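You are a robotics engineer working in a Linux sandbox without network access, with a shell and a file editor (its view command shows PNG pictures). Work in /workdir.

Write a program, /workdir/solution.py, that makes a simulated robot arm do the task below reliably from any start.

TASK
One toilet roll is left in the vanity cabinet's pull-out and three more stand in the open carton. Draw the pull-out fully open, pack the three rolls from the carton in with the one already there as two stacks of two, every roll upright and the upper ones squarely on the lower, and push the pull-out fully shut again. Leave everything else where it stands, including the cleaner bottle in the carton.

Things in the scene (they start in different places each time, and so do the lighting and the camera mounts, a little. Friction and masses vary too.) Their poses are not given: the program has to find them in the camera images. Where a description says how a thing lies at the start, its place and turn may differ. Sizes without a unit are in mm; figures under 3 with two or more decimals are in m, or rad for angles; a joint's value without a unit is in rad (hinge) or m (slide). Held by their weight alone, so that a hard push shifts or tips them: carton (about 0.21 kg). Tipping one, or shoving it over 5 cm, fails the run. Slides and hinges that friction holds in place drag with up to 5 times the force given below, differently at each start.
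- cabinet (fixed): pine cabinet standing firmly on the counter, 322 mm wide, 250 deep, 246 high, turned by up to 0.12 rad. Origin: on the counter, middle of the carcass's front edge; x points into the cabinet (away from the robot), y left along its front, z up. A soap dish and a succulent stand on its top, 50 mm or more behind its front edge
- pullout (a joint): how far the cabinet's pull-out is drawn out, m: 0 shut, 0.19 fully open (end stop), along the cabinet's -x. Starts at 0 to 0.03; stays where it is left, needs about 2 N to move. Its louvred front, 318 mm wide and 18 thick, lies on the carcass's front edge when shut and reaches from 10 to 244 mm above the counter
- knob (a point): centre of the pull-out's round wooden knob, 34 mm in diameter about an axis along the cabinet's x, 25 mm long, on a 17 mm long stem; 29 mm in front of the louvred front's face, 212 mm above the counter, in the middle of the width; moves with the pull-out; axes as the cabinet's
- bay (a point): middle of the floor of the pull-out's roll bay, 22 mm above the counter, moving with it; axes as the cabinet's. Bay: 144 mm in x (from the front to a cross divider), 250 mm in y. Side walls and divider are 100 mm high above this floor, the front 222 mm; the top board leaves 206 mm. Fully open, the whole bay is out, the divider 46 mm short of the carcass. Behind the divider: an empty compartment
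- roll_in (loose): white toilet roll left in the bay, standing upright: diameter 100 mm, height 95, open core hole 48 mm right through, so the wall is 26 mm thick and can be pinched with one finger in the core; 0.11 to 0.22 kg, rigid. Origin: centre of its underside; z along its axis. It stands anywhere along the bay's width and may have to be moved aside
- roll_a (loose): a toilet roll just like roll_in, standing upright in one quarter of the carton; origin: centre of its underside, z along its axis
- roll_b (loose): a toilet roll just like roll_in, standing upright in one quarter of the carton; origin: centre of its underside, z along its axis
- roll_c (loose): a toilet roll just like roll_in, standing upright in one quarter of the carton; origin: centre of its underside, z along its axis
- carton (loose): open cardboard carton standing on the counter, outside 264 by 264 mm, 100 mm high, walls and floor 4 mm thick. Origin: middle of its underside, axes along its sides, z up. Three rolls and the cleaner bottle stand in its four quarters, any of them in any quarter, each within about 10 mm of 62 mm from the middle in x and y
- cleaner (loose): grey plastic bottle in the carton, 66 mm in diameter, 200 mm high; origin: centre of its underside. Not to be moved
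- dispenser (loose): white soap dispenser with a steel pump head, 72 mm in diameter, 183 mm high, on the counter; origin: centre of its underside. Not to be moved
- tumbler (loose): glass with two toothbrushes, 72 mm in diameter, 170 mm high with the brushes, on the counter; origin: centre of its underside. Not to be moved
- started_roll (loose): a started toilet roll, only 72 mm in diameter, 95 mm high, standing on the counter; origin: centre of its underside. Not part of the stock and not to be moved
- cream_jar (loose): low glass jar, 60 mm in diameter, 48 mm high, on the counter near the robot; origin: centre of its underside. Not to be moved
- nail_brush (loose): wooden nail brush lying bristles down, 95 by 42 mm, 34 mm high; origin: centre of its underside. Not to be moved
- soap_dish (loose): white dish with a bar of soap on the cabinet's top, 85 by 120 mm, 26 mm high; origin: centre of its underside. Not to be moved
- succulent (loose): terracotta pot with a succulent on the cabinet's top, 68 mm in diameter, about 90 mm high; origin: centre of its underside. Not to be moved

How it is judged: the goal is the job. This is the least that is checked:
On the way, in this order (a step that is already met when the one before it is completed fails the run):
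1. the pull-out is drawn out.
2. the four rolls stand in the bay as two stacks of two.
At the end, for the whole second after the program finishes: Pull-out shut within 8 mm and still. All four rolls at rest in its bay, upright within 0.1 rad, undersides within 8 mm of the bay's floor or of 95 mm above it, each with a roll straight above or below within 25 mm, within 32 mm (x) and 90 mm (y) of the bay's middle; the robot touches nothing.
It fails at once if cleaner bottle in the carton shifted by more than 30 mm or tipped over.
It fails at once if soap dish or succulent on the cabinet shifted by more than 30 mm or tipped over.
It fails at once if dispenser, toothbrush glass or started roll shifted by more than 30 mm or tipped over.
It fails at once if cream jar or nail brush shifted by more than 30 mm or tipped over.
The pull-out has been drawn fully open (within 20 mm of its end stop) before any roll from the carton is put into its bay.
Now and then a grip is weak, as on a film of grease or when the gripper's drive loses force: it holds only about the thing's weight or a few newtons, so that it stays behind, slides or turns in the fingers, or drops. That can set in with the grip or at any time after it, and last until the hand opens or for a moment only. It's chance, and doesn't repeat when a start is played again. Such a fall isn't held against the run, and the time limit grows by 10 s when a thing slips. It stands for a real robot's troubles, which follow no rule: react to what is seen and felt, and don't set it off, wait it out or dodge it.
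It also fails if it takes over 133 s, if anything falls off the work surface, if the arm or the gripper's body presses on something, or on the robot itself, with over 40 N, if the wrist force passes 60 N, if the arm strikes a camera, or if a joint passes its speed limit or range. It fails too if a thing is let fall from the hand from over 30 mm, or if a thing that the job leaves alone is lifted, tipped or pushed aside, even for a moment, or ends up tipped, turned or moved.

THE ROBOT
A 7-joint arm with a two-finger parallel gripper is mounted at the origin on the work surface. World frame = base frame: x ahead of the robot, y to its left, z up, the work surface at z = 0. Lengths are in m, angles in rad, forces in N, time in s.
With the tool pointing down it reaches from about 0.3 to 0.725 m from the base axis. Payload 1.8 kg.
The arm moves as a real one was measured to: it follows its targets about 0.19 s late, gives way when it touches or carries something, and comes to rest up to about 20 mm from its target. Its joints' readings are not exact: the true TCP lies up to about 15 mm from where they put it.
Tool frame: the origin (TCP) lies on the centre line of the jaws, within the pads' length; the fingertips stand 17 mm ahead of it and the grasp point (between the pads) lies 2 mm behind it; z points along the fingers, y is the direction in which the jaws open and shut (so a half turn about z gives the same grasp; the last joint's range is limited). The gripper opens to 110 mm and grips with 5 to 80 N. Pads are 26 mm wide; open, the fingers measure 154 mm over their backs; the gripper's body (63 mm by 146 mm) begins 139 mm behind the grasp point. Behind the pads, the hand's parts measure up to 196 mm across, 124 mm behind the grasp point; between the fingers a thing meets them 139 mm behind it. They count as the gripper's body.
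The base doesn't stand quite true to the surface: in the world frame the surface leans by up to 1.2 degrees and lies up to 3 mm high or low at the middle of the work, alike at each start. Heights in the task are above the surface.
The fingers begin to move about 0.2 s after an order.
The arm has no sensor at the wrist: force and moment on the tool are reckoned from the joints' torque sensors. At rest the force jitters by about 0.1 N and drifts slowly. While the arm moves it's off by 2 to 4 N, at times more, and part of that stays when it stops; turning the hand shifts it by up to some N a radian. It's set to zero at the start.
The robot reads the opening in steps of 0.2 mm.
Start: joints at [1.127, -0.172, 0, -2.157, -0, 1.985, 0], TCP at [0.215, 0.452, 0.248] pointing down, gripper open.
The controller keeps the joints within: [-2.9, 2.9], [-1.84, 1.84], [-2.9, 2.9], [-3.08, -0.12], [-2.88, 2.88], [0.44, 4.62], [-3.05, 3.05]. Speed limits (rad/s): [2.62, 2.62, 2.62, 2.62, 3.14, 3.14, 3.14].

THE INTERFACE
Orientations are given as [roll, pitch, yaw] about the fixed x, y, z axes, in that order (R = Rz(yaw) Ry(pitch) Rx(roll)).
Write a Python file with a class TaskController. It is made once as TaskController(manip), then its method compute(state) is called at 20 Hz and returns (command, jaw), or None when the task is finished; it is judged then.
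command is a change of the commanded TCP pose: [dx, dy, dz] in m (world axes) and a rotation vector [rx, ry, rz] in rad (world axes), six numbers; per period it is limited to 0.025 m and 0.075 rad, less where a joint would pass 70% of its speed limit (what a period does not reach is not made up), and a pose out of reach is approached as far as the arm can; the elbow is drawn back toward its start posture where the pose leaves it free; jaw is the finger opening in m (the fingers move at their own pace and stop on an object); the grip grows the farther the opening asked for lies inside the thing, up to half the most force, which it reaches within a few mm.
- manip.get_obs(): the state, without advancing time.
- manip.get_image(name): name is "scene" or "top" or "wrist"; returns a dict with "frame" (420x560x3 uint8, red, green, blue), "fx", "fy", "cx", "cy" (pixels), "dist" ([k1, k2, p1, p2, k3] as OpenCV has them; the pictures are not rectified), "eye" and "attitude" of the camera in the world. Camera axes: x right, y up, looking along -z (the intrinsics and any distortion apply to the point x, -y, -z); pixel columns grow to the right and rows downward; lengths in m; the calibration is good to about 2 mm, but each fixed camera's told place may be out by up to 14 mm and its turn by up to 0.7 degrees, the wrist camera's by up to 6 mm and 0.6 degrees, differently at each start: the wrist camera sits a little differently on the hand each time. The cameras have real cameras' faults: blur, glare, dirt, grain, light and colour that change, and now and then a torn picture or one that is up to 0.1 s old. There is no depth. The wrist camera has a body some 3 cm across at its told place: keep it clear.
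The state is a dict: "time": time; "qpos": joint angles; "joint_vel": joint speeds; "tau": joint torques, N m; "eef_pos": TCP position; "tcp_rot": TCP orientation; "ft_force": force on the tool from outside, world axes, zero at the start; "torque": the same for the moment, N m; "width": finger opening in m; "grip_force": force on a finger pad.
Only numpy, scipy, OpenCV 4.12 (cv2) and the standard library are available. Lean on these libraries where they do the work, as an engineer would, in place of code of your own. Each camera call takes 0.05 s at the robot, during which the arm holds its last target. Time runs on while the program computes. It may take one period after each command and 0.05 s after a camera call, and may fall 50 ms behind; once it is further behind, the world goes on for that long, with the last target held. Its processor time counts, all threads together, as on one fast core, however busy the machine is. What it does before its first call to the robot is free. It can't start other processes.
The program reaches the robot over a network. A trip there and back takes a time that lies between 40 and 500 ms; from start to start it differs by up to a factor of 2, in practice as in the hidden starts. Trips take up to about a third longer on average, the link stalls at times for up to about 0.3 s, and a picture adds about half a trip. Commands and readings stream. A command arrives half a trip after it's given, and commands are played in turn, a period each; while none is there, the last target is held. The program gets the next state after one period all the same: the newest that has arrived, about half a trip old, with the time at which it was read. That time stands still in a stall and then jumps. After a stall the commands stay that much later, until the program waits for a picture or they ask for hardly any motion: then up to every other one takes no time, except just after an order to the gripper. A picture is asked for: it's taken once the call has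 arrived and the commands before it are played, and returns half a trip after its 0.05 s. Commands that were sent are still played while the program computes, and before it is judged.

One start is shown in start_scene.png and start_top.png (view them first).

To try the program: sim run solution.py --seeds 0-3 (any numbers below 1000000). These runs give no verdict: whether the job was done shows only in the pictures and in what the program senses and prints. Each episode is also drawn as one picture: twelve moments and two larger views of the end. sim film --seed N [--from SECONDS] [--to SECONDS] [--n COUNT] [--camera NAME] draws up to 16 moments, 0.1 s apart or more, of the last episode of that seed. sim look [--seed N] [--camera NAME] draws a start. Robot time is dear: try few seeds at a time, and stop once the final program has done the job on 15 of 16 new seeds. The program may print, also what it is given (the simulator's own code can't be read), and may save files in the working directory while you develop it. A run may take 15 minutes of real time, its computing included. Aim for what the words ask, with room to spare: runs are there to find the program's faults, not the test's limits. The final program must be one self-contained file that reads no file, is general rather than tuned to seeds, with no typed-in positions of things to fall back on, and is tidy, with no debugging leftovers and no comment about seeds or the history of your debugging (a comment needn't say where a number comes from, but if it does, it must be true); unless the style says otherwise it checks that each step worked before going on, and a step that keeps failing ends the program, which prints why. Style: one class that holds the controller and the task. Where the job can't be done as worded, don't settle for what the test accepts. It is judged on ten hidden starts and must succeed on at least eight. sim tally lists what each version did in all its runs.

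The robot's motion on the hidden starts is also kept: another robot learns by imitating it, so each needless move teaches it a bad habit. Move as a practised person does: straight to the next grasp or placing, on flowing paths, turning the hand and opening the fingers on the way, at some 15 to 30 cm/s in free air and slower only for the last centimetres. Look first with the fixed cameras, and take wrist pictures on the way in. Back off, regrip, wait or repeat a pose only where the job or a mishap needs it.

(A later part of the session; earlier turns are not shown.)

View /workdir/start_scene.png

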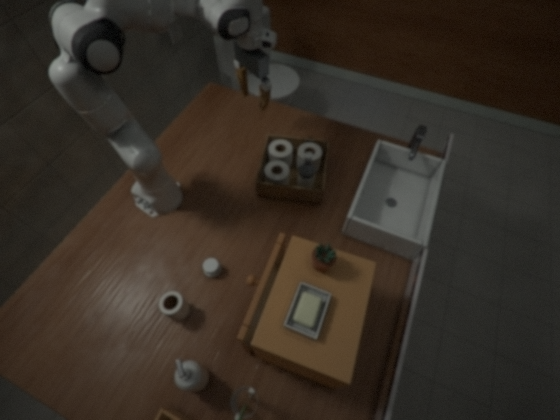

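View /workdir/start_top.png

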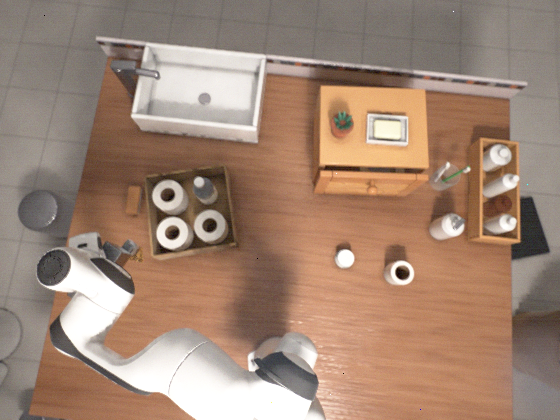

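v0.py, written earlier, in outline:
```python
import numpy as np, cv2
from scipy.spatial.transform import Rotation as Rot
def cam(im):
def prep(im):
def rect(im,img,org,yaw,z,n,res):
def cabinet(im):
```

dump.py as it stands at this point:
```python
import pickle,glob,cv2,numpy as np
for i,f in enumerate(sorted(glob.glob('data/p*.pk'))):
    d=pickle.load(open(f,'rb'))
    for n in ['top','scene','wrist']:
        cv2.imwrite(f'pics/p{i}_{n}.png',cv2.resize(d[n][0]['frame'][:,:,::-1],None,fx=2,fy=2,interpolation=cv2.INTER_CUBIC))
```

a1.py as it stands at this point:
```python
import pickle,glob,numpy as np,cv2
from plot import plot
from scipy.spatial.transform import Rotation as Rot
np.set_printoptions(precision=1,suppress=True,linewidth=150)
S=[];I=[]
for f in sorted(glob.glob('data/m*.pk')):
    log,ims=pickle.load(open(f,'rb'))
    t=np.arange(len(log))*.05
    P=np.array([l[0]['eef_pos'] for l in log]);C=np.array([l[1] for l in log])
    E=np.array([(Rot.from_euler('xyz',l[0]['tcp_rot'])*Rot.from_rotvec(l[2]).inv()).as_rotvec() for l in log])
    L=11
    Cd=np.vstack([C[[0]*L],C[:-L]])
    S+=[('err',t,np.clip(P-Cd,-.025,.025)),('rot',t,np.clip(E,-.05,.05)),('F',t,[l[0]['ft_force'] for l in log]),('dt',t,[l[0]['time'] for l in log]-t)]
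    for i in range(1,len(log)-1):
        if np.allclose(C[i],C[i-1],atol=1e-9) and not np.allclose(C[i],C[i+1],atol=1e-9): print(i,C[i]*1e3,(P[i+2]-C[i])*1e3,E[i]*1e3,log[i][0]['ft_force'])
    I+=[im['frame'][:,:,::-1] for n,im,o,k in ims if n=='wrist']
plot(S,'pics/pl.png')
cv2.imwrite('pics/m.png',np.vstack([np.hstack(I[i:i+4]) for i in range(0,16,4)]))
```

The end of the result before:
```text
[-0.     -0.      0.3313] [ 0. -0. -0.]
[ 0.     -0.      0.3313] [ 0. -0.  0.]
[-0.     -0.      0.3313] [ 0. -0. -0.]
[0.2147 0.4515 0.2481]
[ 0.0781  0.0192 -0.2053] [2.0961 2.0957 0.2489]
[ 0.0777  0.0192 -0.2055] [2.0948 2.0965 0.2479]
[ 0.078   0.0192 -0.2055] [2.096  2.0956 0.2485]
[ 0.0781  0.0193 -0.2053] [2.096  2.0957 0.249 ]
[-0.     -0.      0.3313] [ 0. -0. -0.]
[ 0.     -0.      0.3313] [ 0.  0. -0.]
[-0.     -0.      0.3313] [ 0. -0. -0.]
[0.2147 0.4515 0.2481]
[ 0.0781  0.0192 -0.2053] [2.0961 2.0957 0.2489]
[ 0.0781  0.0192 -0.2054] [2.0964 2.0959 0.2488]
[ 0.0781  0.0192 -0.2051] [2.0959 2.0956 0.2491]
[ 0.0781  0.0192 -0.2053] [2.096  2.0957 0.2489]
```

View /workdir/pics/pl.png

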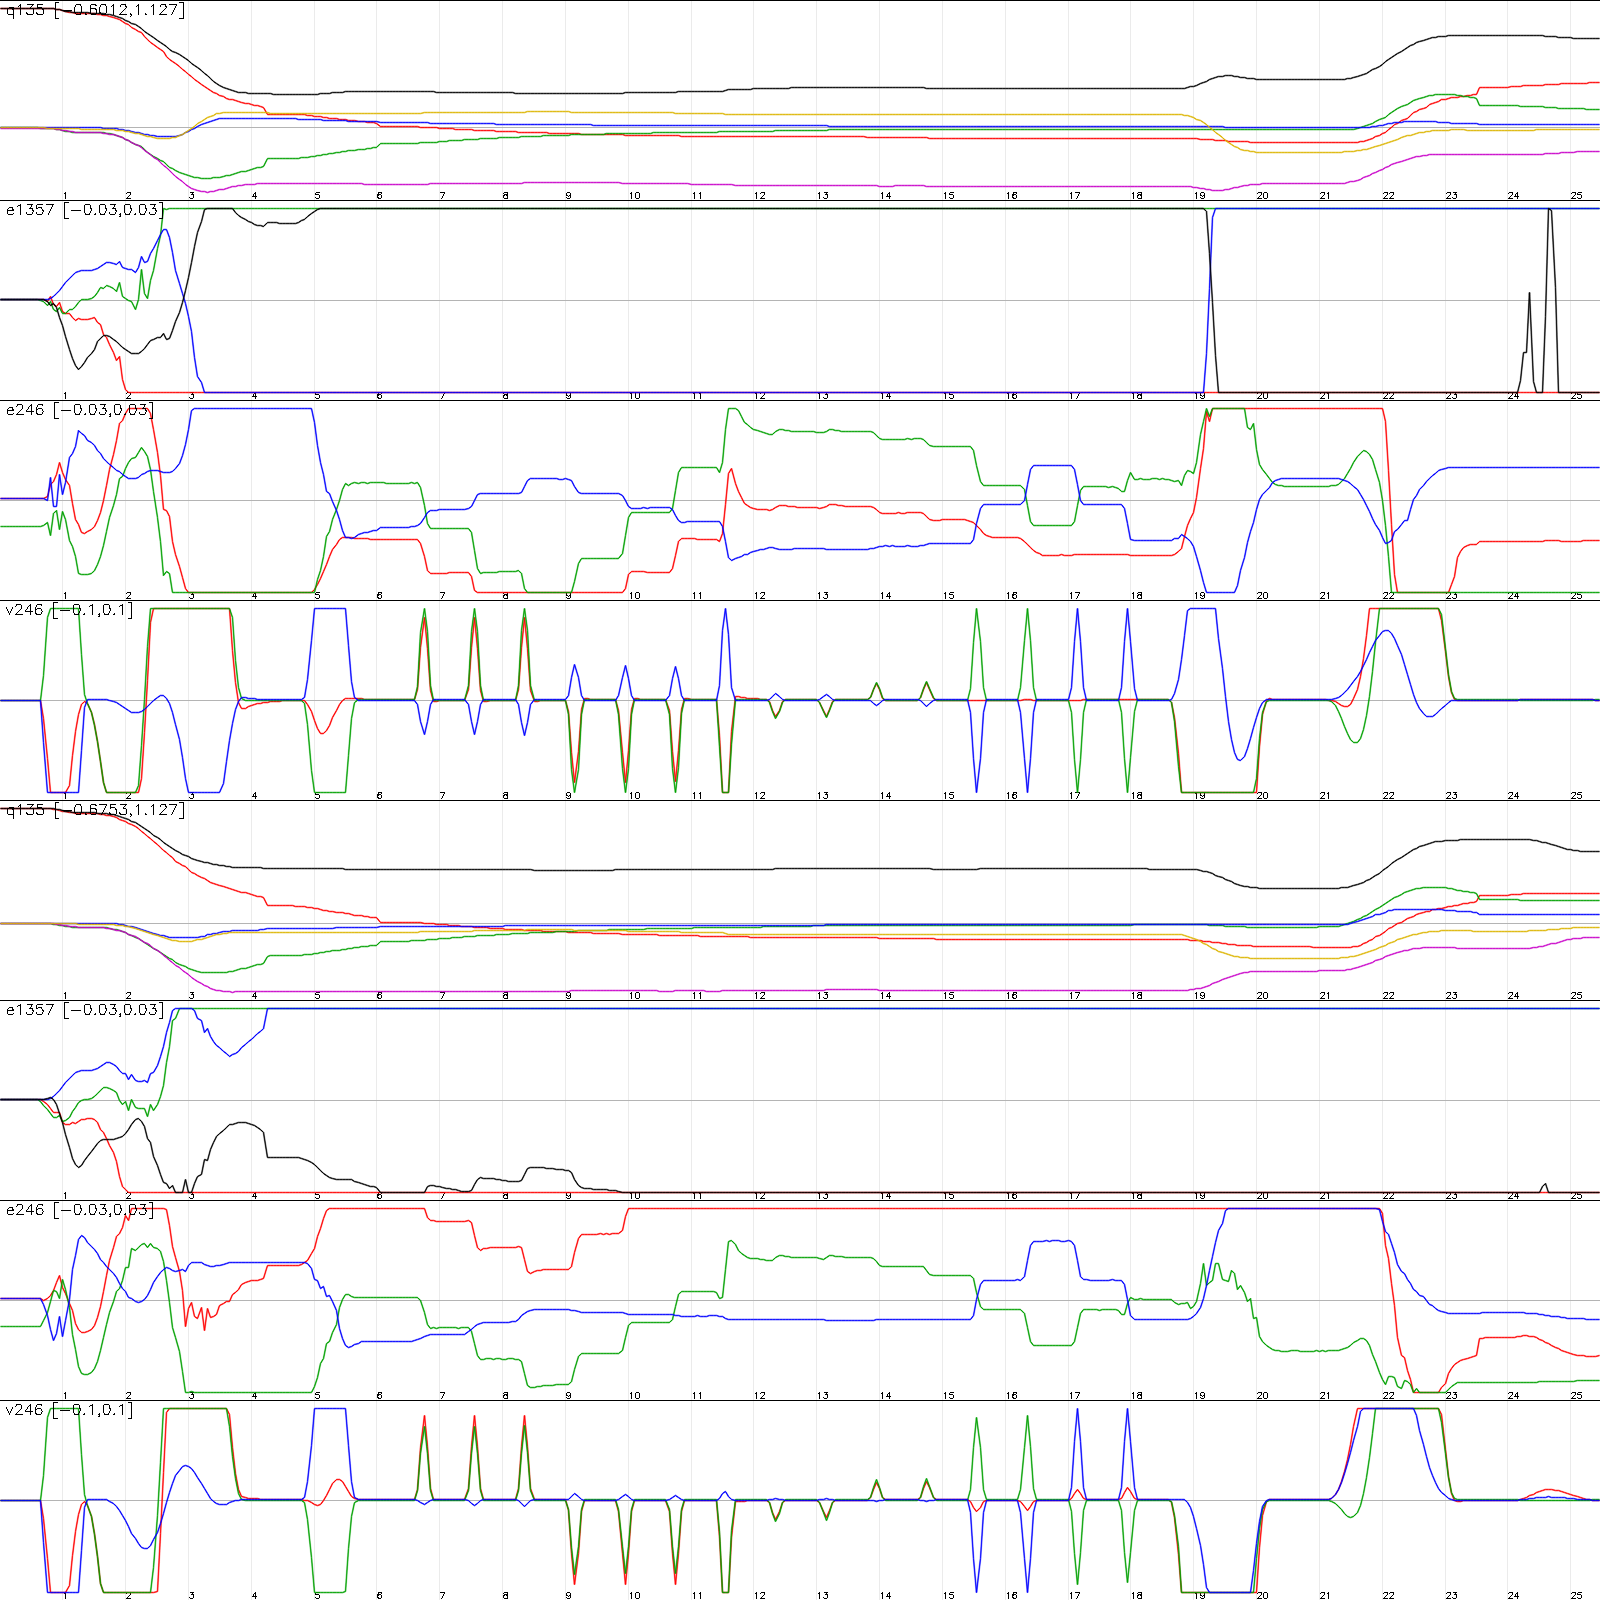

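```bash
cd /workdir; cat > a3.py <<'E'
import pickle,glob,numpy as np,cv2
from v0 import *
np.set_printoptions(precision=1,suppress=True)
D=[pickle.load(open(f,'rb')) for f in sorted(glob.glob('data/p*.pk'))]
G=[]
for d in D:
    f=prep(d['wrist'][0]);g=np.hypot(np.linalg.norm(cv2.Sobel(f,-1,1,0),axis=2),np.linalg.norm(cv2.Sobel(f,-1,0,1),axis=2));G.append(g/g[200:].mean())
ref=G[5];sh=[]
for g in G:
    r=[]
    for (x0,x1) in ((90,165),(340,410)):
        S=cv2.matchTemplate(g[195:325,x0-20:x1+20],ref[215:305,x0:x1],cv2.TM_CCOEFF_NORMED);r+=list(np.array(cv2.minMaxLoc(S)[3])-20)
    sh.append(r);print(r)
print(np.mean(sh,0),np.std(sh,0))
f=D[5]['wrist'][0]['frame'][:,:,::-1]
z=cv2.resize(f[200:],None,fx=3,fy=3,interpolation=cv2.INTER_CUBIC)
for x in range(0,560,20): cv2.line(z,(x*3+1,0),(x*3+1,660),(255,255,0),1);cv2.putText(z,str(x),(x*3,10),0,.4,(0,0,0))
for y in range(200,420,20): cv2.line(z,(0,(y-200)*3+1),(1680,(y-200)*3+1),(255,255,0),1);cv2.putText(z,str(y),(760,(y-200)*3),0,.4,(0,0,0))
log,ims=pickle.load(open(sorted(glob.glob('data/m*.pk'))[0],'rb'))
z2=cv2.resize(ims[-1][1]['frame'][200:,:,::-1],None,fx=3,fy=3,interpolation=cv2.INTER_CUBIC)
im=ims[2][1];r=rect(im,im['frame'][:,:,::-1].copy(),np.array([.63,-.076]),-.135-np.pi/2,.244,(1680,500),.00025)
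cv2.imwrite('pics/m.png',np.vstack([z,z2,r]))
print([i[2]['width'] for i in ims])
E
python3 a3.py
```

View /workdir/pics/m.png

```text
[np.int64(-1), np.int64(16), np.int64(14), np.int64(20)]
[np.int64(-10), np.int64(9), np.int64(-6), np.int64(11)]
[np.int64(1), np.int64(-5), np.int64(13), np.int64(2)]
[np.int64(-1), np.int64(7), np.int64(8), np.int64(10)]
[np.int64(-5), np.int64(10), np.int64(1), np.int64(9)]
[np.int64(0), np.int64(0), np.int64(0), np.int64(0)]
[np.int64(1), np.int64(7), np.int64(7), np.int64(15)]
[np.int64(-6), np.int64(6), np.int64(-4), np.int64(9)]
[np.int64(-8), np.int64(9), np.int64(-8), np.int64(12)]
[np.int64(4), np.int64(12), np.int64(3), np.int64(13)]
[np.int64(3), np.int64(6), np.int64(9), np.int64(9)]
[np.int64(-4), np.int64(2), np.int64(14), np.int64(10)]
[-2.2  6.6  4.2 10. ] [4.2 5.3 7.4 5. ]
[0.11042400000000001, 0.11042400000000001, 0.11008000000000001, 0.11008000000000001, 0.050052, 0.050052, 0.050052, 0.050052, 0.000516]
```

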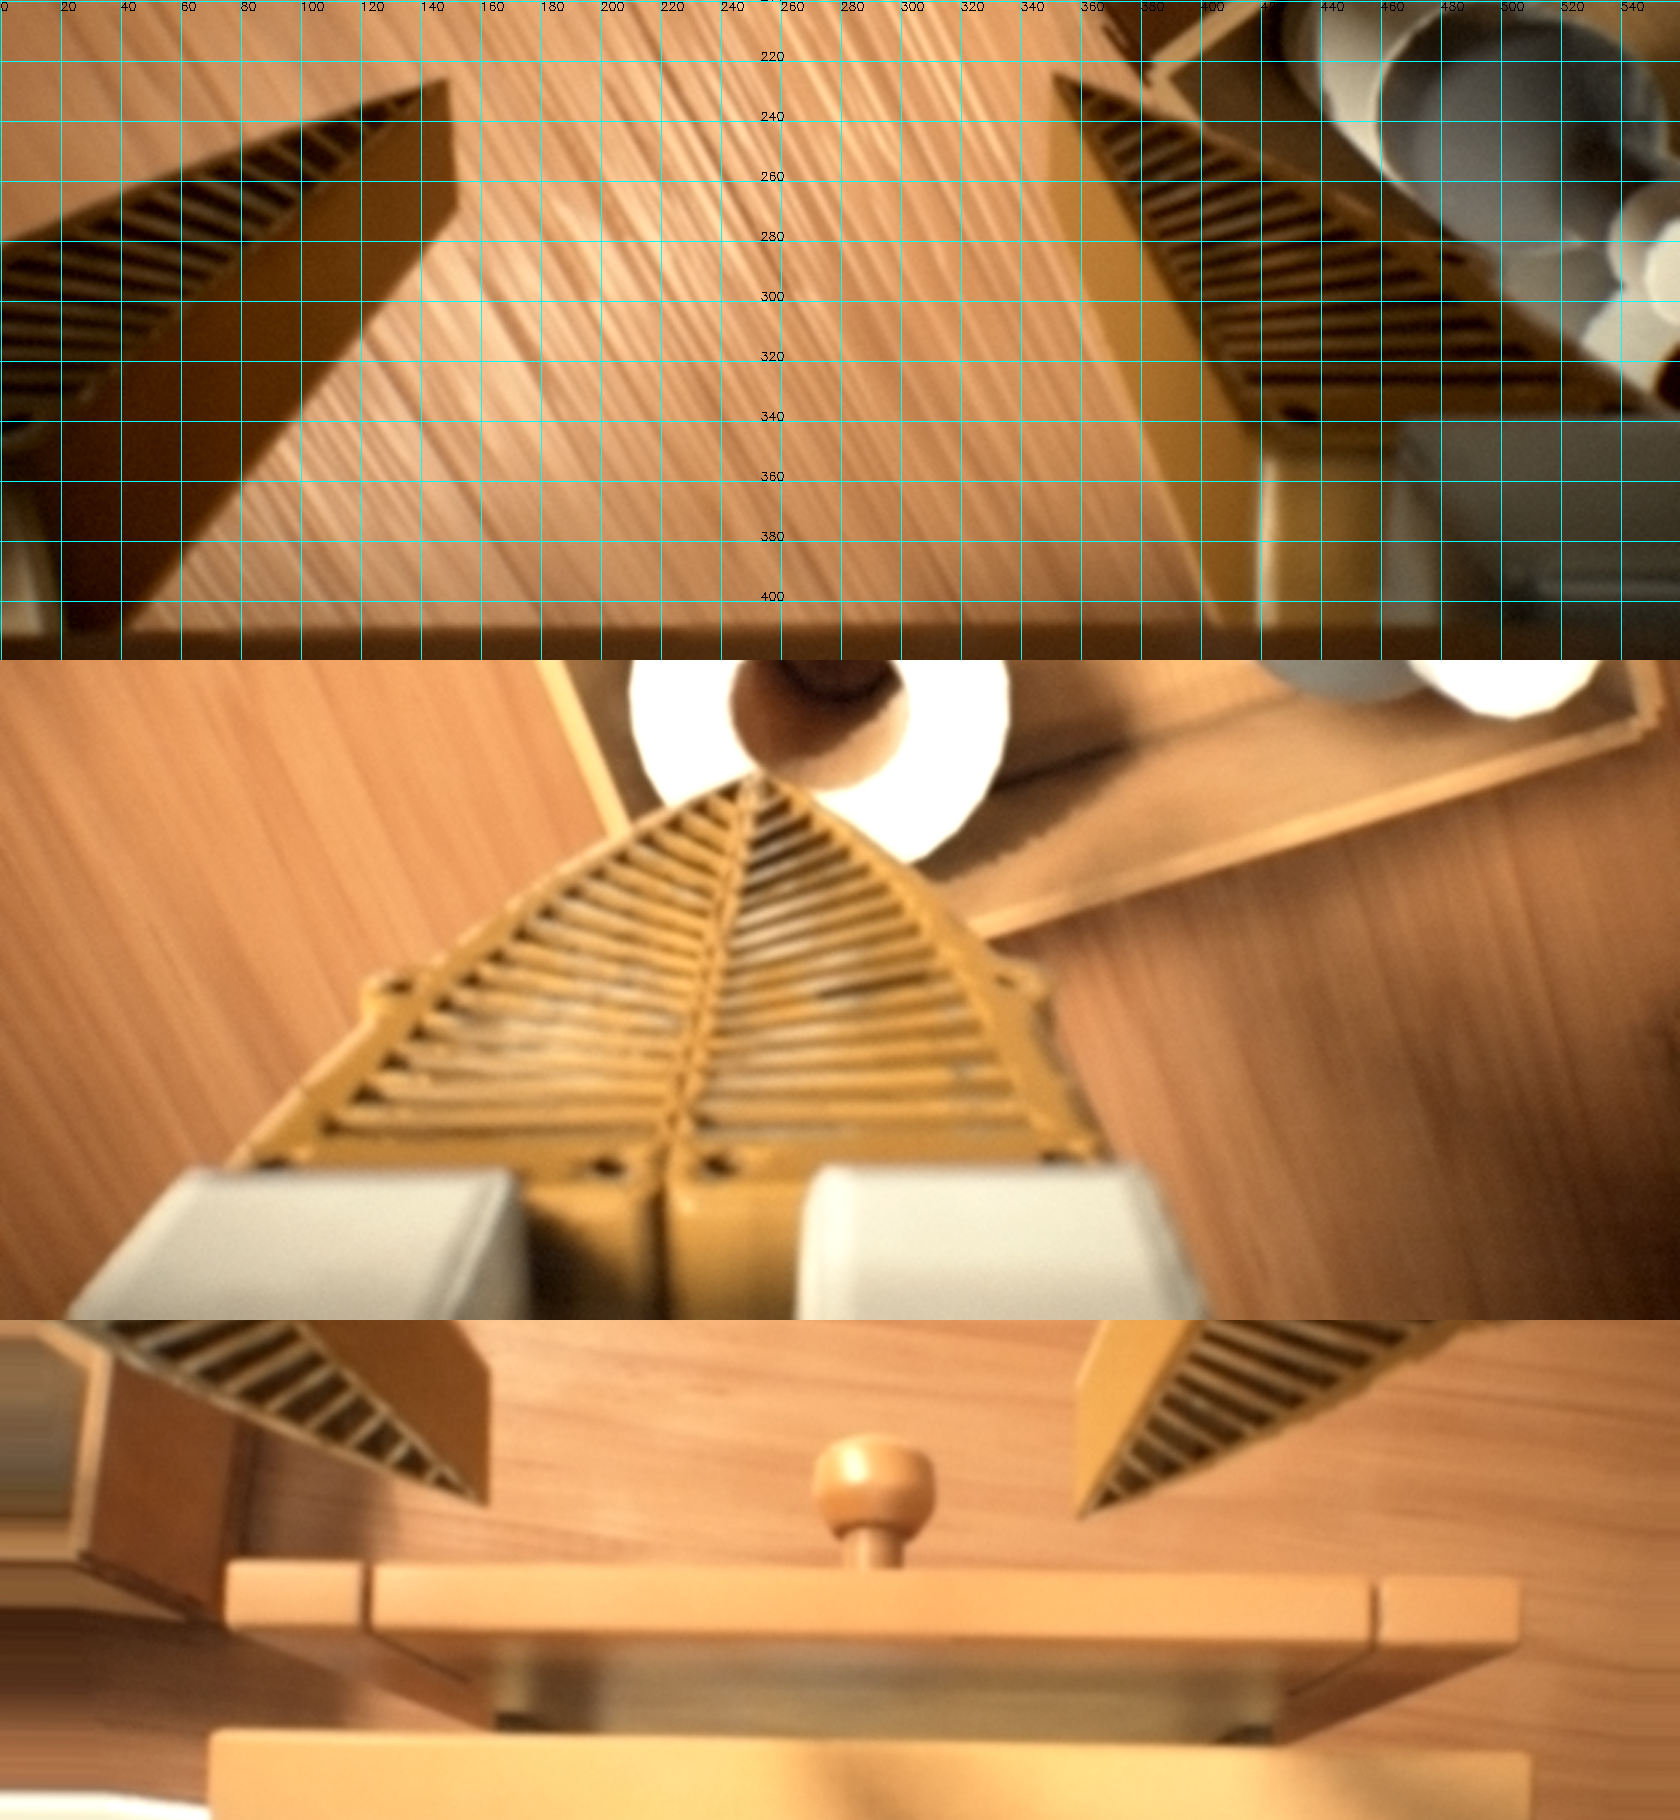

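```bash
cd /workdir; cat > a4.py <<'E'
import pickle,glob,numpy as np,cv2
from v0 import *
from scipy.optimize import least_squares
np.set_printoptions(precision=2,suppress=True)
D=[pickle.load(open(f,'rb')) for f in sorted(glob.glob('data/p*.pk'))]
d=D[5];K,R,e=cam(d['wrist'][0]);Rt=Rot.from_euler('xyz',d['st']['tcp_rot']).as_matrix();R=Rt.T@R;e=Rt.T@(e-d['st']['eef_pos'])
print(e*1e3,Rot.from_matrix(R).as_euler('xyz')*1e3,R)
def pr(P,x):
    q=(P-e-x[:3])@(Rot.from_rotvec(x[3:6]).as_matrix()@R);return (q@K.T)[:,:2]/q[:,2:]
tips=lambda h,z=.017:np.array([[h,-.0552,z],[-h,-.0552,z],[h,.0552,z],[-h,.0552,z]])
print(pr(tips(.013),np.zeros(6)))
uv=np.array([(148.3,226),(151.5,269),(351,224),(349,267)])
print('mean',uv+[[-2,7.5],[-2,7.5],[3,9],[3,9]])
x=least_squares(lambda x:np.r_[(pr(tips(x[6]),x)-uv).ravel(),x[:3]/.004,x[3:6]/.006],np.r_[np.zeros(6),.013]).x;print(x*1e3,pr(tips(x[6]),x)-uv)
def bp(u,ax,val):
    r=Rot.from_rotvec(x[3:6]).as_matrix()@R@np.linalg.solve(K,np.r_[u,1]);o=e+x[:3];return (o+r*(val-o[ax])/r[ax])*1e3
for u in [(43,408),(100,336),(30,330),(80,287)]: print(bp(u,1,-.0552))
for u in [(406,408),(378,337),(415,342),(380,277)]: print(bp(u,1,.0552))
for u in [(100,240),(40,262),(0,280),(400,244),(440,263),(520,313),(550,333)]: print(bp(u,0,x[6]))
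E
python3 a4.py
```

```text
[  78.06   19.27 -205.26] [-236.57    0.11 1570.68] [[ 0.   -0.97 -0.23]
 [ 1.    0.    0.  ]
 [-0.   -0.23  0.97]]
[[146.01 228.02]
 [149.53 272.92]
 [349.66 228.04]
 [347.96 272.94]]
mean [[146.3 233.5]
 [149.5 276.5]
 [354.  233. ]
 [352.  276. ]]
[-1.66 -0.77 -1.44 -1.56 -1.06  5.39 12.48] [[-0.22 -0.42]
 [ 0.15 -0.43]
 [-0.26  0.46]
 [ 0.32  0.46]]
[-13.39 -55.2  -94.37]
[-13.49 -55.2  -52.57]
[ 13.08 -55.2  -94.59]
[ 12.48 -55.2  -63.32]
[-12.93  55.2  -95.85]
[-12.17  55.2  -56.75]
[ 11.42  55.2  -99.42]
[ 12.19  55.2  -55.  ]
[ 12.48 -70.94  -8.09]
[ 12.48 -83.82 -37.72]
[ 12.48 -88.51 -56.52]
[ 12.48  73.03 -16.72]
[ 12.48  82.9  -41.44]
[ 12.48  92.39 -84.82]
[ 12.48  94.46 -96.85]
```

```bash
cd /workdir; cat > vis.py <<'E'
from types import SimpleNamespace

import cv2
import numpy as np
from scipy.optimize import minimize
from scipy.signal import find_peaks
from scipy.spatial.transform import Rotation

PERIOD = 0.05
UP = np.array([0.0, 0.0, 1.0])

# Rolls and carton.
ROLL_R, CORE_R, ROLL_H = 0.050, 0.024, 0.095
CARTON_FLOOR, CARTON_HALF, CARTON_H = 0.004, 0.128, 0.100
CLEANER_R, CLEANER_H = 0.033, 0.200

# Cabinet.  "Drawer" coordinates have the cabinet's axes; their origin lies on
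# the counter, below the middle of the inner face of the pull-out's front.
CABINET_HALF, CABINET_DEPTH, CABINET_H = 0.161, 0.250, 0.246
FRONT_HALF, FRONT_T, FRONT_H = 0.159, 0.018, 0.244
KNOB, KNOB_R, KNOB_L = np.array([-0.047, 0.0, 0.212]), 0.017, 0.025
BAY_DEPTH, BAY_HALF, BAY_FLOOR, BAY_RIM = 0.144, 0.125, 0.022, 0.122
TRAVEL = 0.190

# Fingers: wedges, given as thickness against height in the tool frame.
PAD_HALF = 0.013
FINGER_Z = np.array([0.0145, 0.004, -0.008, -0.017, -0.040, -0.057, -0.085, -0.120])
FINGER_T = np.array([0.0005, 0.008, 0.0145, 0.0178, 0.028, 0.033, 0.037, 0.043])


def turn(yaw):
    c, s = np.cos(yaw), np.sin(yaw)
    return np.array([[c, -s, 0.0], [s, c, 0.0], [0.0, 0.0, 1.0]])


def hand_down(yaw):
    return turn(yaw) @ np.diag([1.0, -1.0, -1.0])


def matrix(rpy):
    return Rotation.from_euler("xyz", rpy).as_matrix()


def flat_distance(a, b):
    return float(np.hypot(a[0] - b[0], a[1] - b[1]))


# ---------------------------------------------------------------- pictures

def make_view(image):
    """Camera model and colour gradients of a picture, evened out for exposure."""
    frame = cv2.medianBlur(image["frame"], 3).astype(np.float32)
    frame = np.sqrt(cv2.GaussianBlur(frame, (0, 0), 1.0) + 4.0)
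    frame /= frame.mean()
    return SimpleNamespace(
        K=np.array([[image["fx"], 0, image["cx"]], [0, image["fy"], image["cy"]], [0, 0, 1.0]]),
        R=matrix(image["attitude"]) @ np.diag([1.0, -1.0, -1.0]),
        eye=np.array(image["eye"], float),
        frame=frame,
        gx=cv2.Sobel(frame, -1, 1, 0, scale=0.125),
        gy=cv2.Sobel(frame, -1, 0, 1, scale=0.125),
        clear=np.ones(frame.shape[:2], np.float32))


def project(view, points):
    q = (points - view.eye) @ (view.R @ view.K.T)
    return q[..., :2] / np.maximum(q[..., 2:], 1e-3)


def sample(image, uv):
    grid = uv.reshape(-1, uv.shape[-2], 2).astype(np.float32)
    parts = [cv2.remap(image, part, None, cv2.INTER_LINEAR)
             for part in np.array_split(grid, len(grid) // 30000 + 1)]
    return np.concatenate(parts).reshape(uv.shape[:-1] + image.shape[2:])


def rectify(view, image, centre, yaw, size, step):
    """The level plane through centre as a map: columns along x, rows along y."""
    axes = turn(yaw)[:, :2] * step
    corner = centre - axes @ ((np.array(size) - 1) / 2)
    warp = view.K @ view.R.T @ np.c_[axes, corner - view.eye]
    flags = cv2.INTER_LINEAR | cv2.WARP_INVERSE_MAP
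    return cv2.warpPerspective(image, warp, size, flags=flags), corner, axes


def strokes(a, b, count=1):
    """The line from a to b cut into strokes of six points each."""
    ends = np.linspace(a, b, count + 1)
    return np.linspace(ends[:-1], ends[1:], 6, axis=1)


def contrast(view, lines):
    """Mean colour gradient across each stroke; lines is (..., point, 3)."""
    uv = project(view, lines)
    along = np.diff(uv, axis=-2)
    along /= np.linalg.norm(along, axis=-1, keepdims=True) + 1e-9
    middle = (uv[..., 1:, :] + uv[..., :-1, :]) / 2
    across = sample(view.gy, middle) * along[..., :1] - sample(view.gx, middle) * along[..., 1:]
    return across.mean(axis=-2)


def edge_score(view, lines):
    return np.sqrt(np.linalg.norm(contrast(view, lines), axis=-1)).mean(axis=-1)


def maximise(score, start, steps):
    """Local maximum of score near start; steps gives each parameter's scale."""
    start, steps = np.array(start, float), np.array(steps)
    simplex = np.vstack([np.zeros(len(start)), np.eye(len(start))])
    best = minimize(lambda u: -score(start + u * steps), simplex[0], method="Nelder-Mead",
                    options={"initial_simplex": simplex, "xatol": 0.05, "fatol": 1.0, "maxfev": 300})
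    return start + best.x * steps, -best.fun


def offsets(*spans):
    """All combinations of offsets; each span is (reach, step)."""
    axes = [np.arange(-round(reach / step), round(reach / step) + 1) * step for reach, step in spans]
    return np.stack(np.meshgrid(*axes), axis=-1).reshape(-1, len(spans))


def finger_points(width, side):
    """Corners of one finger in the tool frame: (x side, pad or back, height, 3)."""
    pad = np.full_like(FINGER_T, side * width / 2)
    return np.array([[np.c_[np.full_like(pad, x), y, FINGER_Z] for y in (pad, pad + side * FINGER_T)]
                     for x in (PAD_HALF, -PAD_HALF)])


def fit_fingers(view, tcp, tool, width):
    """How far the wrist camera sits from its told place, in the tool frame."""
    lines = []
    for side in (1, -1):
        (pad, back), (far_pad, _) = finger_points(width, side)
        lines += [strokes(back[i], back[j]) for i, j in ((0, 1), (1, 3), (3, 4), (4, 5))]
        lines += [strokes(pad[0], far_pad[0], 2), strokes(pad[0], pad[5], 2),
                  strokes(far_pad[0], far_pad[5], 3)]
    lines = np.concatenate(lines) @ tool.T + tcp

    def score(shift):
        return edge_score(view, lines - (shift @ tool.T)[..., None, None, :])

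    grid = offsets((0.008, 0.001), (0.008, 0.001), (0.004, 0.004))
    return maximise(score, grid[np.argmax(score(grid))], [0.001, 0.001, 0.002])


def hide_fingers(view, tcp, tool, width):
    hidden = np.zeros(view.clear.shape, np.uint8)
    for side in (1, -1):
        uv = project(view, finger_points(width, side).reshape(-1, 3) @ tool.T + tcp)
        cv2.fillConvexPoly(hidden, cv2.convexHull(uv.astype(np.int32)), 1)
    view.clear = 1.0 - cv2.dilate(hidden, np.ones((11, 11), np.uint8)).astype(np.float32)
    view.gx *= view.clear[..., None]
    view.gy *= view.clear[..., None]


def find_cabinet(view, centre):
    """Middle of the carcass's front edge and its yaw, from the outline of its top."""
    step, best = 0.003, (-1.0,)
    rows, cols = round(CABINET_HALF / step), round(CABINET_DEPTH / 2 / step)
    for yaw in np.arange(-0.14, 0.141, 0.02):
        top, corner, axes = rectify(view, view.frame, np.r_[centre, CABINET_H], yaw, (200, 260), step)
        ex = np.linalg.norm(cv2.blur(cv2.Sobel(top, -1, 1, 0), (1, 15)), axis=2)
        ey = np.linalg.norm(cv2.blur(cv2.Sobel(top, -1, 0, 1), (15, 1)), axis=2)
        ex = cv2.blur(np.sqrt(ex), (1, 2 * rows - 15))
        ey = cv2.blur(np.sqrt(ey), (2 * cols - 15, 1))
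        score = (ex[rows:-rows, :-2 * cols] * ex[rows:-rows, 2 * cols:]
                 * ey[:-2 * rows, cols:-cols] * ey[2 * rows:, cols:-cols])
        _, value, _, (col, row) = cv2.minMaxLoc(score)
        if value > best[0]:
            best = value, corner + axes @ [col, row + rows] - CABINET_H * UP, yaw
    return best[1:]


def front_lines():
    """Edges of the pull-out's front and knob as seen from above, in drawer coordinates."""
    lines = [strokes([x, -FRONT_HALF, FRONT_H], [x, FRONT_HALF, FRONT_H], 5) for x in (0, -FRONT_T)]
    for side in (1, -1):
        end = strokes([-0.002, side * FRONT_HALF, FRONT_H], [0.002 - FRONT_T, side * FRONT_HALF, FRONT_H], 2)
        arc = side * np.array([np.linspace(0.9, 1.6, 6), np.linspace(1.6, 2.3, 6)])
        lines += [end, KNOB + KNOB_R * np.stack([np.cos(arc), np.sin(arc), 0 * arc], axis=-1)]
    return np.concatenate(lines)


def fit_front(view, origin, yaw, reach):
    """Origin and yaw of the drawer coordinates, and how clear the weaker edges were."""
    lines = front_lines()

    def placed(pose):
        return lines @ turn(pose[3]).T + pose[:3]

    grid = offsets((reach[0], 0.0015), (reach[1], 0.002), (0, 1)) @ turn(yaw).T + origin
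    starts = []
    for angle in yaw + np.array([-0.024, -0.008, 0.008, 0.024]):
        score = edge_score(view, lines @ turn(angle).T + grid[:, None, None])
        starts.append((score.max(), np.r_[grid[np.argmax(score)], angle]))
    start = max(starts, key=lambda s: s[0])[1]
    fits = [maximise(lambda p: edge_score(view, placed(p)), start + [0, 0, dz, 0], [0.001, 0.0015, 0.004, 0.006])
            for dz in (-0.008, 0.0, 0.008)]
    pose, score = max(fits, key=lambda f: f[1])
    beside = edge_score(view, placed(pose) + offsets((0.012, 0.004), (0.012, 0.004), (0, 1))[:, None, None])
    return pose[:3], pose[3], score / np.median(beside)


def fit_opening(view, origin, yaw, least, most):
    """Gap between the front and the carcass: the last long edge before its plain top."""
    gaps = np.arange(least - 0.005, most + 0.005, 0.0005)
    edge = strokes([0, -0.14, CABINET_H], [0, 0.14, CABINET_H], 9) @ turn(yaw).T + origin
    lines = edge + gaps[:, None, None, None] * turn(yaw)[:, 0]
    profile = np.median(np.linalg.norm(contrast(view, lines), axis=-1), axis=-1)
    peaks, _ = find_peaks(profile, prominence=0.25 * np.ptp(profile))
    return gaps[peaks[-1] if len(peaks) else np.argmax(profile)]


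def find_rings(view, centre, reach, count, step=0.002):
    """Best matches for a roll's white end at centre's height: [(match, position)]."""
    half = round(1.12 * ROLL_R / step)
    radius = np.hypot(*np.mgrid[-half:half + 1, -half:half + 1]) * step
    ring = cv2.GaussianBlur(((radius > CORE_R) & (radius < ROLL_R)).astype(np.float32), (0, 0), 1.0)
    disc = (radius <= half * step).astype(np.float32)
    size = tuple(2 * (round(r / step) + half) + 1 for r in np.broadcast_to(reach, 2))
    layers = np.dstack([view.frame.min(axis=2), view.clear])
    layers, corner, axes = rectify(view, layers, centre, 0.0, size, step)
    white, seen = cv2.split(layers)
    seen = (seen > 0.99).astype(np.float32)

    def total(image, kernel):
        return cv2.matchTemplate(image * seen, kernel * disc, cv2.TM_CCORR)

    # Normalised correlation over the pixels that the fingers leave in sight.
    n, w, r = total(seen, disc) + 1e-3, total(white, disc), total(seen, ring)
    spread = (total(white ** 2, disc) - w * w / n) * (total(seen, ring ** 2) - r * r / n)
    match = (total(white, ring) - w * r / n) / np.sqrt(np.maximum(spread, 1.0))
    match *= np.minimum(n / (0.55 * disc.sum()), 1.0)
    found = []
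    for _ in range(count):
        _, value, _, spot = cv2.minMaxLoc(match)
        cv2.circle(match, spot, round(1.6 * ROLL_R / step), 0, -1)
        found.append((value, corner + axes @ (np.array(spot) + half)))
    return found


def fit_ring(view, start, tilted=False):
    """Centre and axis of a roll's end, and the share of its visible rims that fit."""
    angle = np.linspace(0, 2 * np.pi, 17)
    angle = np.linspace(angle[:-1], angle[1:], 6, axis=1)
    circle = np.stack([np.cos(angle), np.sin(angle), 0 * angle], axis=-1)

    def rims(p):
        # Glare spreads the white face over both of its rims; p[3] allows for that.
        lines = np.concatenate([(ROLL_R + p[3]) * circle[:, ::-1], (CORE_R - p[3]) * circle])
        return lines @ attitude(p).T + p[:3]

    def attitude(p):
        return Rotation.from_rotvec([*p[4:], 0]).as_matrix() if tilted else np.eye(3)

    def steps_up(p):
        return contrast(view, rims(p))[:, 2]

    def score(p):
        return np.sqrt(np.maximum(steps_up(p), 0)).mean()

    ray = (start - view.eye) / (view.eye[2] - start[2])
    p = max((np.r_[start + d * ray, 0.0] for d in np.arange(-0.024, 0.025, 0.004)), key=lambda p: score(np.r_[p, 0, 0]))
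    steps = [0.0015, 0.0015, 0.004, 0.0005]
    if tilted:
        p, steps = np.r_[p, 0, 0], steps + [0.08, 0.08]
    for _ in range(2):
        p, _ = maximise(score, p, steps)
    visible = sample(view.clear, project(view, rims(p))).min(axis=1) > 0.99
    rise = steps_up(p)[visible]
    share = np.mean(rise > 0.2 * np.percentile(rise, 75)) if visible.sum() >= 10 else 0.0
    return p[:3], attitude(p)[:, 2], share
E
cat > t1.py <<'E'
import pickle,glob,time
from vis import *
np.set_printoptions(precision=1,suppress=True,linewidth=160)
def draw(im,view,L):
    o=(255*(im['frame'][:,:,::-1]/max(im['frame'].max(),1))**.7).astype(np.uint8).copy()
    for p in project(view,L).reshape(-1,2): cv2.circle(o,tuple(int(round(a)) for a in p),1,(255,255,0),-1)
    return o
for f in sorted(glob.glob('data/p*.pk')):
    d=pickle.load(open(f,'rb'));st=d['st'];t=time.time()
    v=make_view(d['wrist'][0]);s,sc=fit_fingers(v,st['eef_pos'],matrix(st['tcp_rot']),st['width']);t=time.time()-t
    print(s*1e3,round(sc,3),round(t,3),[np.hstack(find_cabinet(make_view(d[n][0]),[.72,-.12]))*1e3 for n in('top','scene')])
O=[]
for f in sorted(glob.glob('data/m*.pk')):
    log,ims=pickle.load(open(f,'rb'))
    tv=make_view(ims[0][1]);c,y=find_cabinet(tv,[.72,-.12]);rs=find_rings(tv,np.array([.45,.1,.099]),(.3,.55),3)
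    for k,(n,im,st,_) in enumerate(ims):
        if n!='wrist':continue
        v=make_view(im);T=matrix(st['tcp_rot']);s,sc=fit_fingers(v,st['eef_pos'],T,st['width']);print(k,'fing',s*1e3,round(sc,3))
        if k==1:s0=s
        v.eye+=T@s0;hide_fingers(v,st['eef_pos'],T,st['width']);t=time.time()
        if k in(2,3,4):
            o,yy,q=fit_front(v,c-[.015,0,0],y,(.04,.03));g=fit_opening(v,o,yy,0,.03);print('  front',o*1e3,round(yy,3),round(q,2),g,time.time()-t)
            O.append(draw(im,v,np.concatenate([front_lines(),strokes([g,-.161,.246],[g,.161,.246],5)])@turn(yy).T+o))
        if k>4:
            for _,r in rs:
                (m,p),=find_rings(v,r,.04,1);p2,ax,sh=fit_ring(v,p);p3,ax,_=fit_ring(v,p,True);print('  ring',round(m,2),p*1e3,p2*1e3,round(sh,2),p3*1e3,ax*100)
            print(time.time()-t)
cv2.imwrite('pics/m.png',np.vstack([np.hstack(O[:3]),np.hstack(O[3:])]))
E
python3 t1.py
```

View /workdir/pics/m.png

```text
[ 4.3 -2.3  2.8] 0.219 0.045 [array([ 681.3,  -77.6,    0. , -120. ]), array([ 669.7,  -73.1,    0. , -120. ])]
[2.4 2.6 2.8] 0.394 0.029 [array([567.6, -88.6,   0. , 100. ]), array([ 587.7, -113.3,    0. ,  120. ])]
[-4.2 -2.3 -2.8] 0.28 0.02 [array([ 630. , -143.1,    0. ,  -60. ]), array([ 633.3, -148.1,    0. ,  -40. ])]
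[ 1.1 -2.3  3.8] 0.31 0.02 [array([671.2, -84.5,   0. , -20. ]), array([680.4, -75.7,   0. , -20. ])]
[1.3 0.6 1.7] 0.243 0.021 [array([607.3, -69.7,   0. , -60. ]), array([596.9, -60.5,   0. , -80. ])]
[-0.5 -0.9 -4.4] 0.336 0.021 [array([ 625.5, -115. ,    0. , -100. ]), array([ 628.2, -118.3,    0. , -100. ])]
[ 0.1 -3.5  1.8] 0.237 0.021 [array([ 668. , -130.6,    0. ,   60. ]), array([ 650.3, -133.1,    0. ,   80. ])]
[1.  0.4 2.7] 0.257 0.022 [array([ 575.3, -187.3,    0. ,   60. ]), array([ 591.1, -183. ,    0. ,   80. ])]
[ 3.6  2.9 -2. ] 0.334 0.02 [array([ 635.3, -227.6,    0. , -100. ]), array([ 646.7, -227. ,    0. ,  -80. ])]
[ 5.6 -2.5 -4.2] 0.309 0.02 [array([ 524.4, -200.7,    0. , -120. ]), array([ 532.3, -210.7,    0. , -120. ])]
[ 0.5 -4.1  1.4] 0.227 0.019 [array([647.3, -54. ,   0. , -60. ]), array([625.6, -64.7,   0. , -60. ])]
[-1.  -0.2  1.4] 0.388 0.02 [array([ 605.5, -178.5,    0. ,  -80. ]), array([ 613.2, -194.2,    0. ,  -80. ])]
1 fing [ 4.4 -2.2  2.7] 0.221
2 fing [ 4.7 -2.3  2.4] 0.264
  front [651.2 -84.4   1.8] -0.121 3.04 0.025499999999999974 0.12242460250854492
3 fing [ 4.  -2.   0.8] 0.269
  front [652.4 -83.5   2.4] -0.118 3.05 0.024999999999999974 0.11562585830688477
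4 fing [ 4.9 -2.  -0.8] 0.258
  front [653.  -83.6   2.6] -0.114 2.82 0.024499999999999973 0.11377763748168945
5 fing [ 1.5 -3.7 13.5] 0.271
  ring 0.92 [440. 302.  99.] [439.2 300.3  93.4] 1.0 [439.4 300.4  95.5] [-4.7 -1.1 99.9]
  ring 0.95 [446. 430.  99.] [444.6 431.8  93. ] 1.0 [445.  431.2  95.6] [-2.2  2.9 99.9]
  ring 0.61 [572. 422.  99.] [575.5 429.5  81.3] 1.0 [575.1 428.6  81.6] [ 9.5  6.2 99.4]
0.13329243659973145
6 fing [ 0.2 -4.5 17.5] 0.274
  ring 0.94 [442. 300.  99.] [440.7 301.   92.9] 1.0 [440.8 300.6  95.3] [-5.   2.2 99.8]
  ring 0.81 [450. 428.  99.] [446.4 436.8  84.3] 1.0 [446.  440.4  75.7] [-8.9 -4.5 99.5]
  ring 0.93 [576. 426.  99.] [576.4 426.   97.9] 1.0 [576.1 425.7  98.7] [-2.6  2.2 99.9]
0.14408397674560547
7 fing [ 4.3 -2.2  4.3] 0.237
  ring 0.91 [440. 302.  99.] [438.9 299.6  95.5] 0.97 [438.8 299.8  95.7] [ -3.    0.1 100. ]
  ring 0.97 [444. 430.  99.] [444.2 430.8  94. ] 1.0 [444.2 430.8  95.1] [-0.7  4.  99.9]
  ring 0.91 [572. 424.  99.] [573.4 424.8 101.2] 0.94 [573.8 423.8  94.7] [ 4.1 21.3 97.6]
0.15886974334716797
8 fing [ 7.3 -3.  -8.1] 0.209
  ring 0.9 [440. 304.  99.] [438.  301.   95.6] 0.96 [438.2 301.4  97.2] [-5.5 -1.4 99.8]
  ring 0.97 [444. 430.  99.] [442.9 432.4  94.4] 1.0 [443.  432.3  96. ] [-2.   3.9 99.9]
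  ring 0.73 [568. 424.  99.] [572.6 426.6 100.4] 1.0 [574.9 426.5  88.4] [-0.5 10.6 99.4]
0.16882824897766113
1 fing [2.5 2.8 2.5] 0.395
2 fing [ 3.2  3.7 -0.2] 0.398
  front [571.6 -99.2  -9.1] 0.104 2.07 0.011999999999999986 0.10889029502868652
3 fing [ 3.1  3.7 -0.4] 0.398
  front [570.9 -87.3  -5.3] 0.105 2.2 0.010999999999999985 0.11321496963500977
4 fing [1.8 2.5 5.4] 0.416
  front [ 576.4 -119.5    0.2] 0.109 2.32 0.009999999999999988 0.11150193214416504
5 fing [1.3 2.1 5.2] 0.409
  ring 0.98 [422. 214.  99.] [421.1 212.7  94.5] 1.0 [421.1 212.8  94.8] [ -1.8   1.6 100. ]
  ring 0.88 [550. 190.  99.] [552.7 189.1 101.9] 0.92 [552.  189.4 105.1] [-3.4 -6.7 99.7]
  ring 0.21 [570. 302.  99.] [576.4 306.6  53.7] 0.0 [573.9 304.   69.2] [ -3.3 -35.   93.6]
0.14711999893188477
6 fing [1.2 3.4 5.3] 0.384
  ring 0.98 [422. 214.  99.] [422.4 214.1  94.2] 1.0 [422.3 214.1  94.1] [  0.  -0. 100.]
  ring 0.86 [548. 192.  99.] [555.1 191.2  92.4] 0.86 [555.1 191.5  88.3] [ 12.  -15.8  98. ]
  ring 0.92 [578. 312.  99.] [580.6 313.8  97.2] 1.0 [580.  313.1  99.1] [  0.    2.6 100. ]
0.14345479011535645
7 fing [1.8 2.4 6. ] 0.414
  ring 0.98 [422. 214.  99.] [422.4 212.6  96.6] 1.0 [422.3 213.   98.1] [-3.2 -3.6 99.9]
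  ring 0.88 [554. 188.  99.] [553.4 189.1 102.2] 1.0 [553.5 188.9 101.6] [ -1.2   0.4 100. ]
  ring 0.91 [578. 312.  99.] [579.8 311.7  99.4] 1.0 [580.2 311.8  98.1] [ -0.9   2.5 100. ]
0.13970685005187988
8 fing [ 6.   3.  -7.5] 0.302
  ring 0.97 [422. 216.  99.] [421.4 214.5  97.3] 1.0 [421.3 214.8  98.3] [-4.9 -1.7 99.9]
  ring 0.87 [554. 190.  99.] [552.5 191.4 102.3] 1.0 [552.4 191.5 102.5] [ -0.9  -0.  100. ]
  ring 0.91 [578. 314.  99.] [578.6 314.1  99.4] 1.0 [578.8 314.   98.5] [ -0.    2.7 100. ]
0.13902735710144043
```

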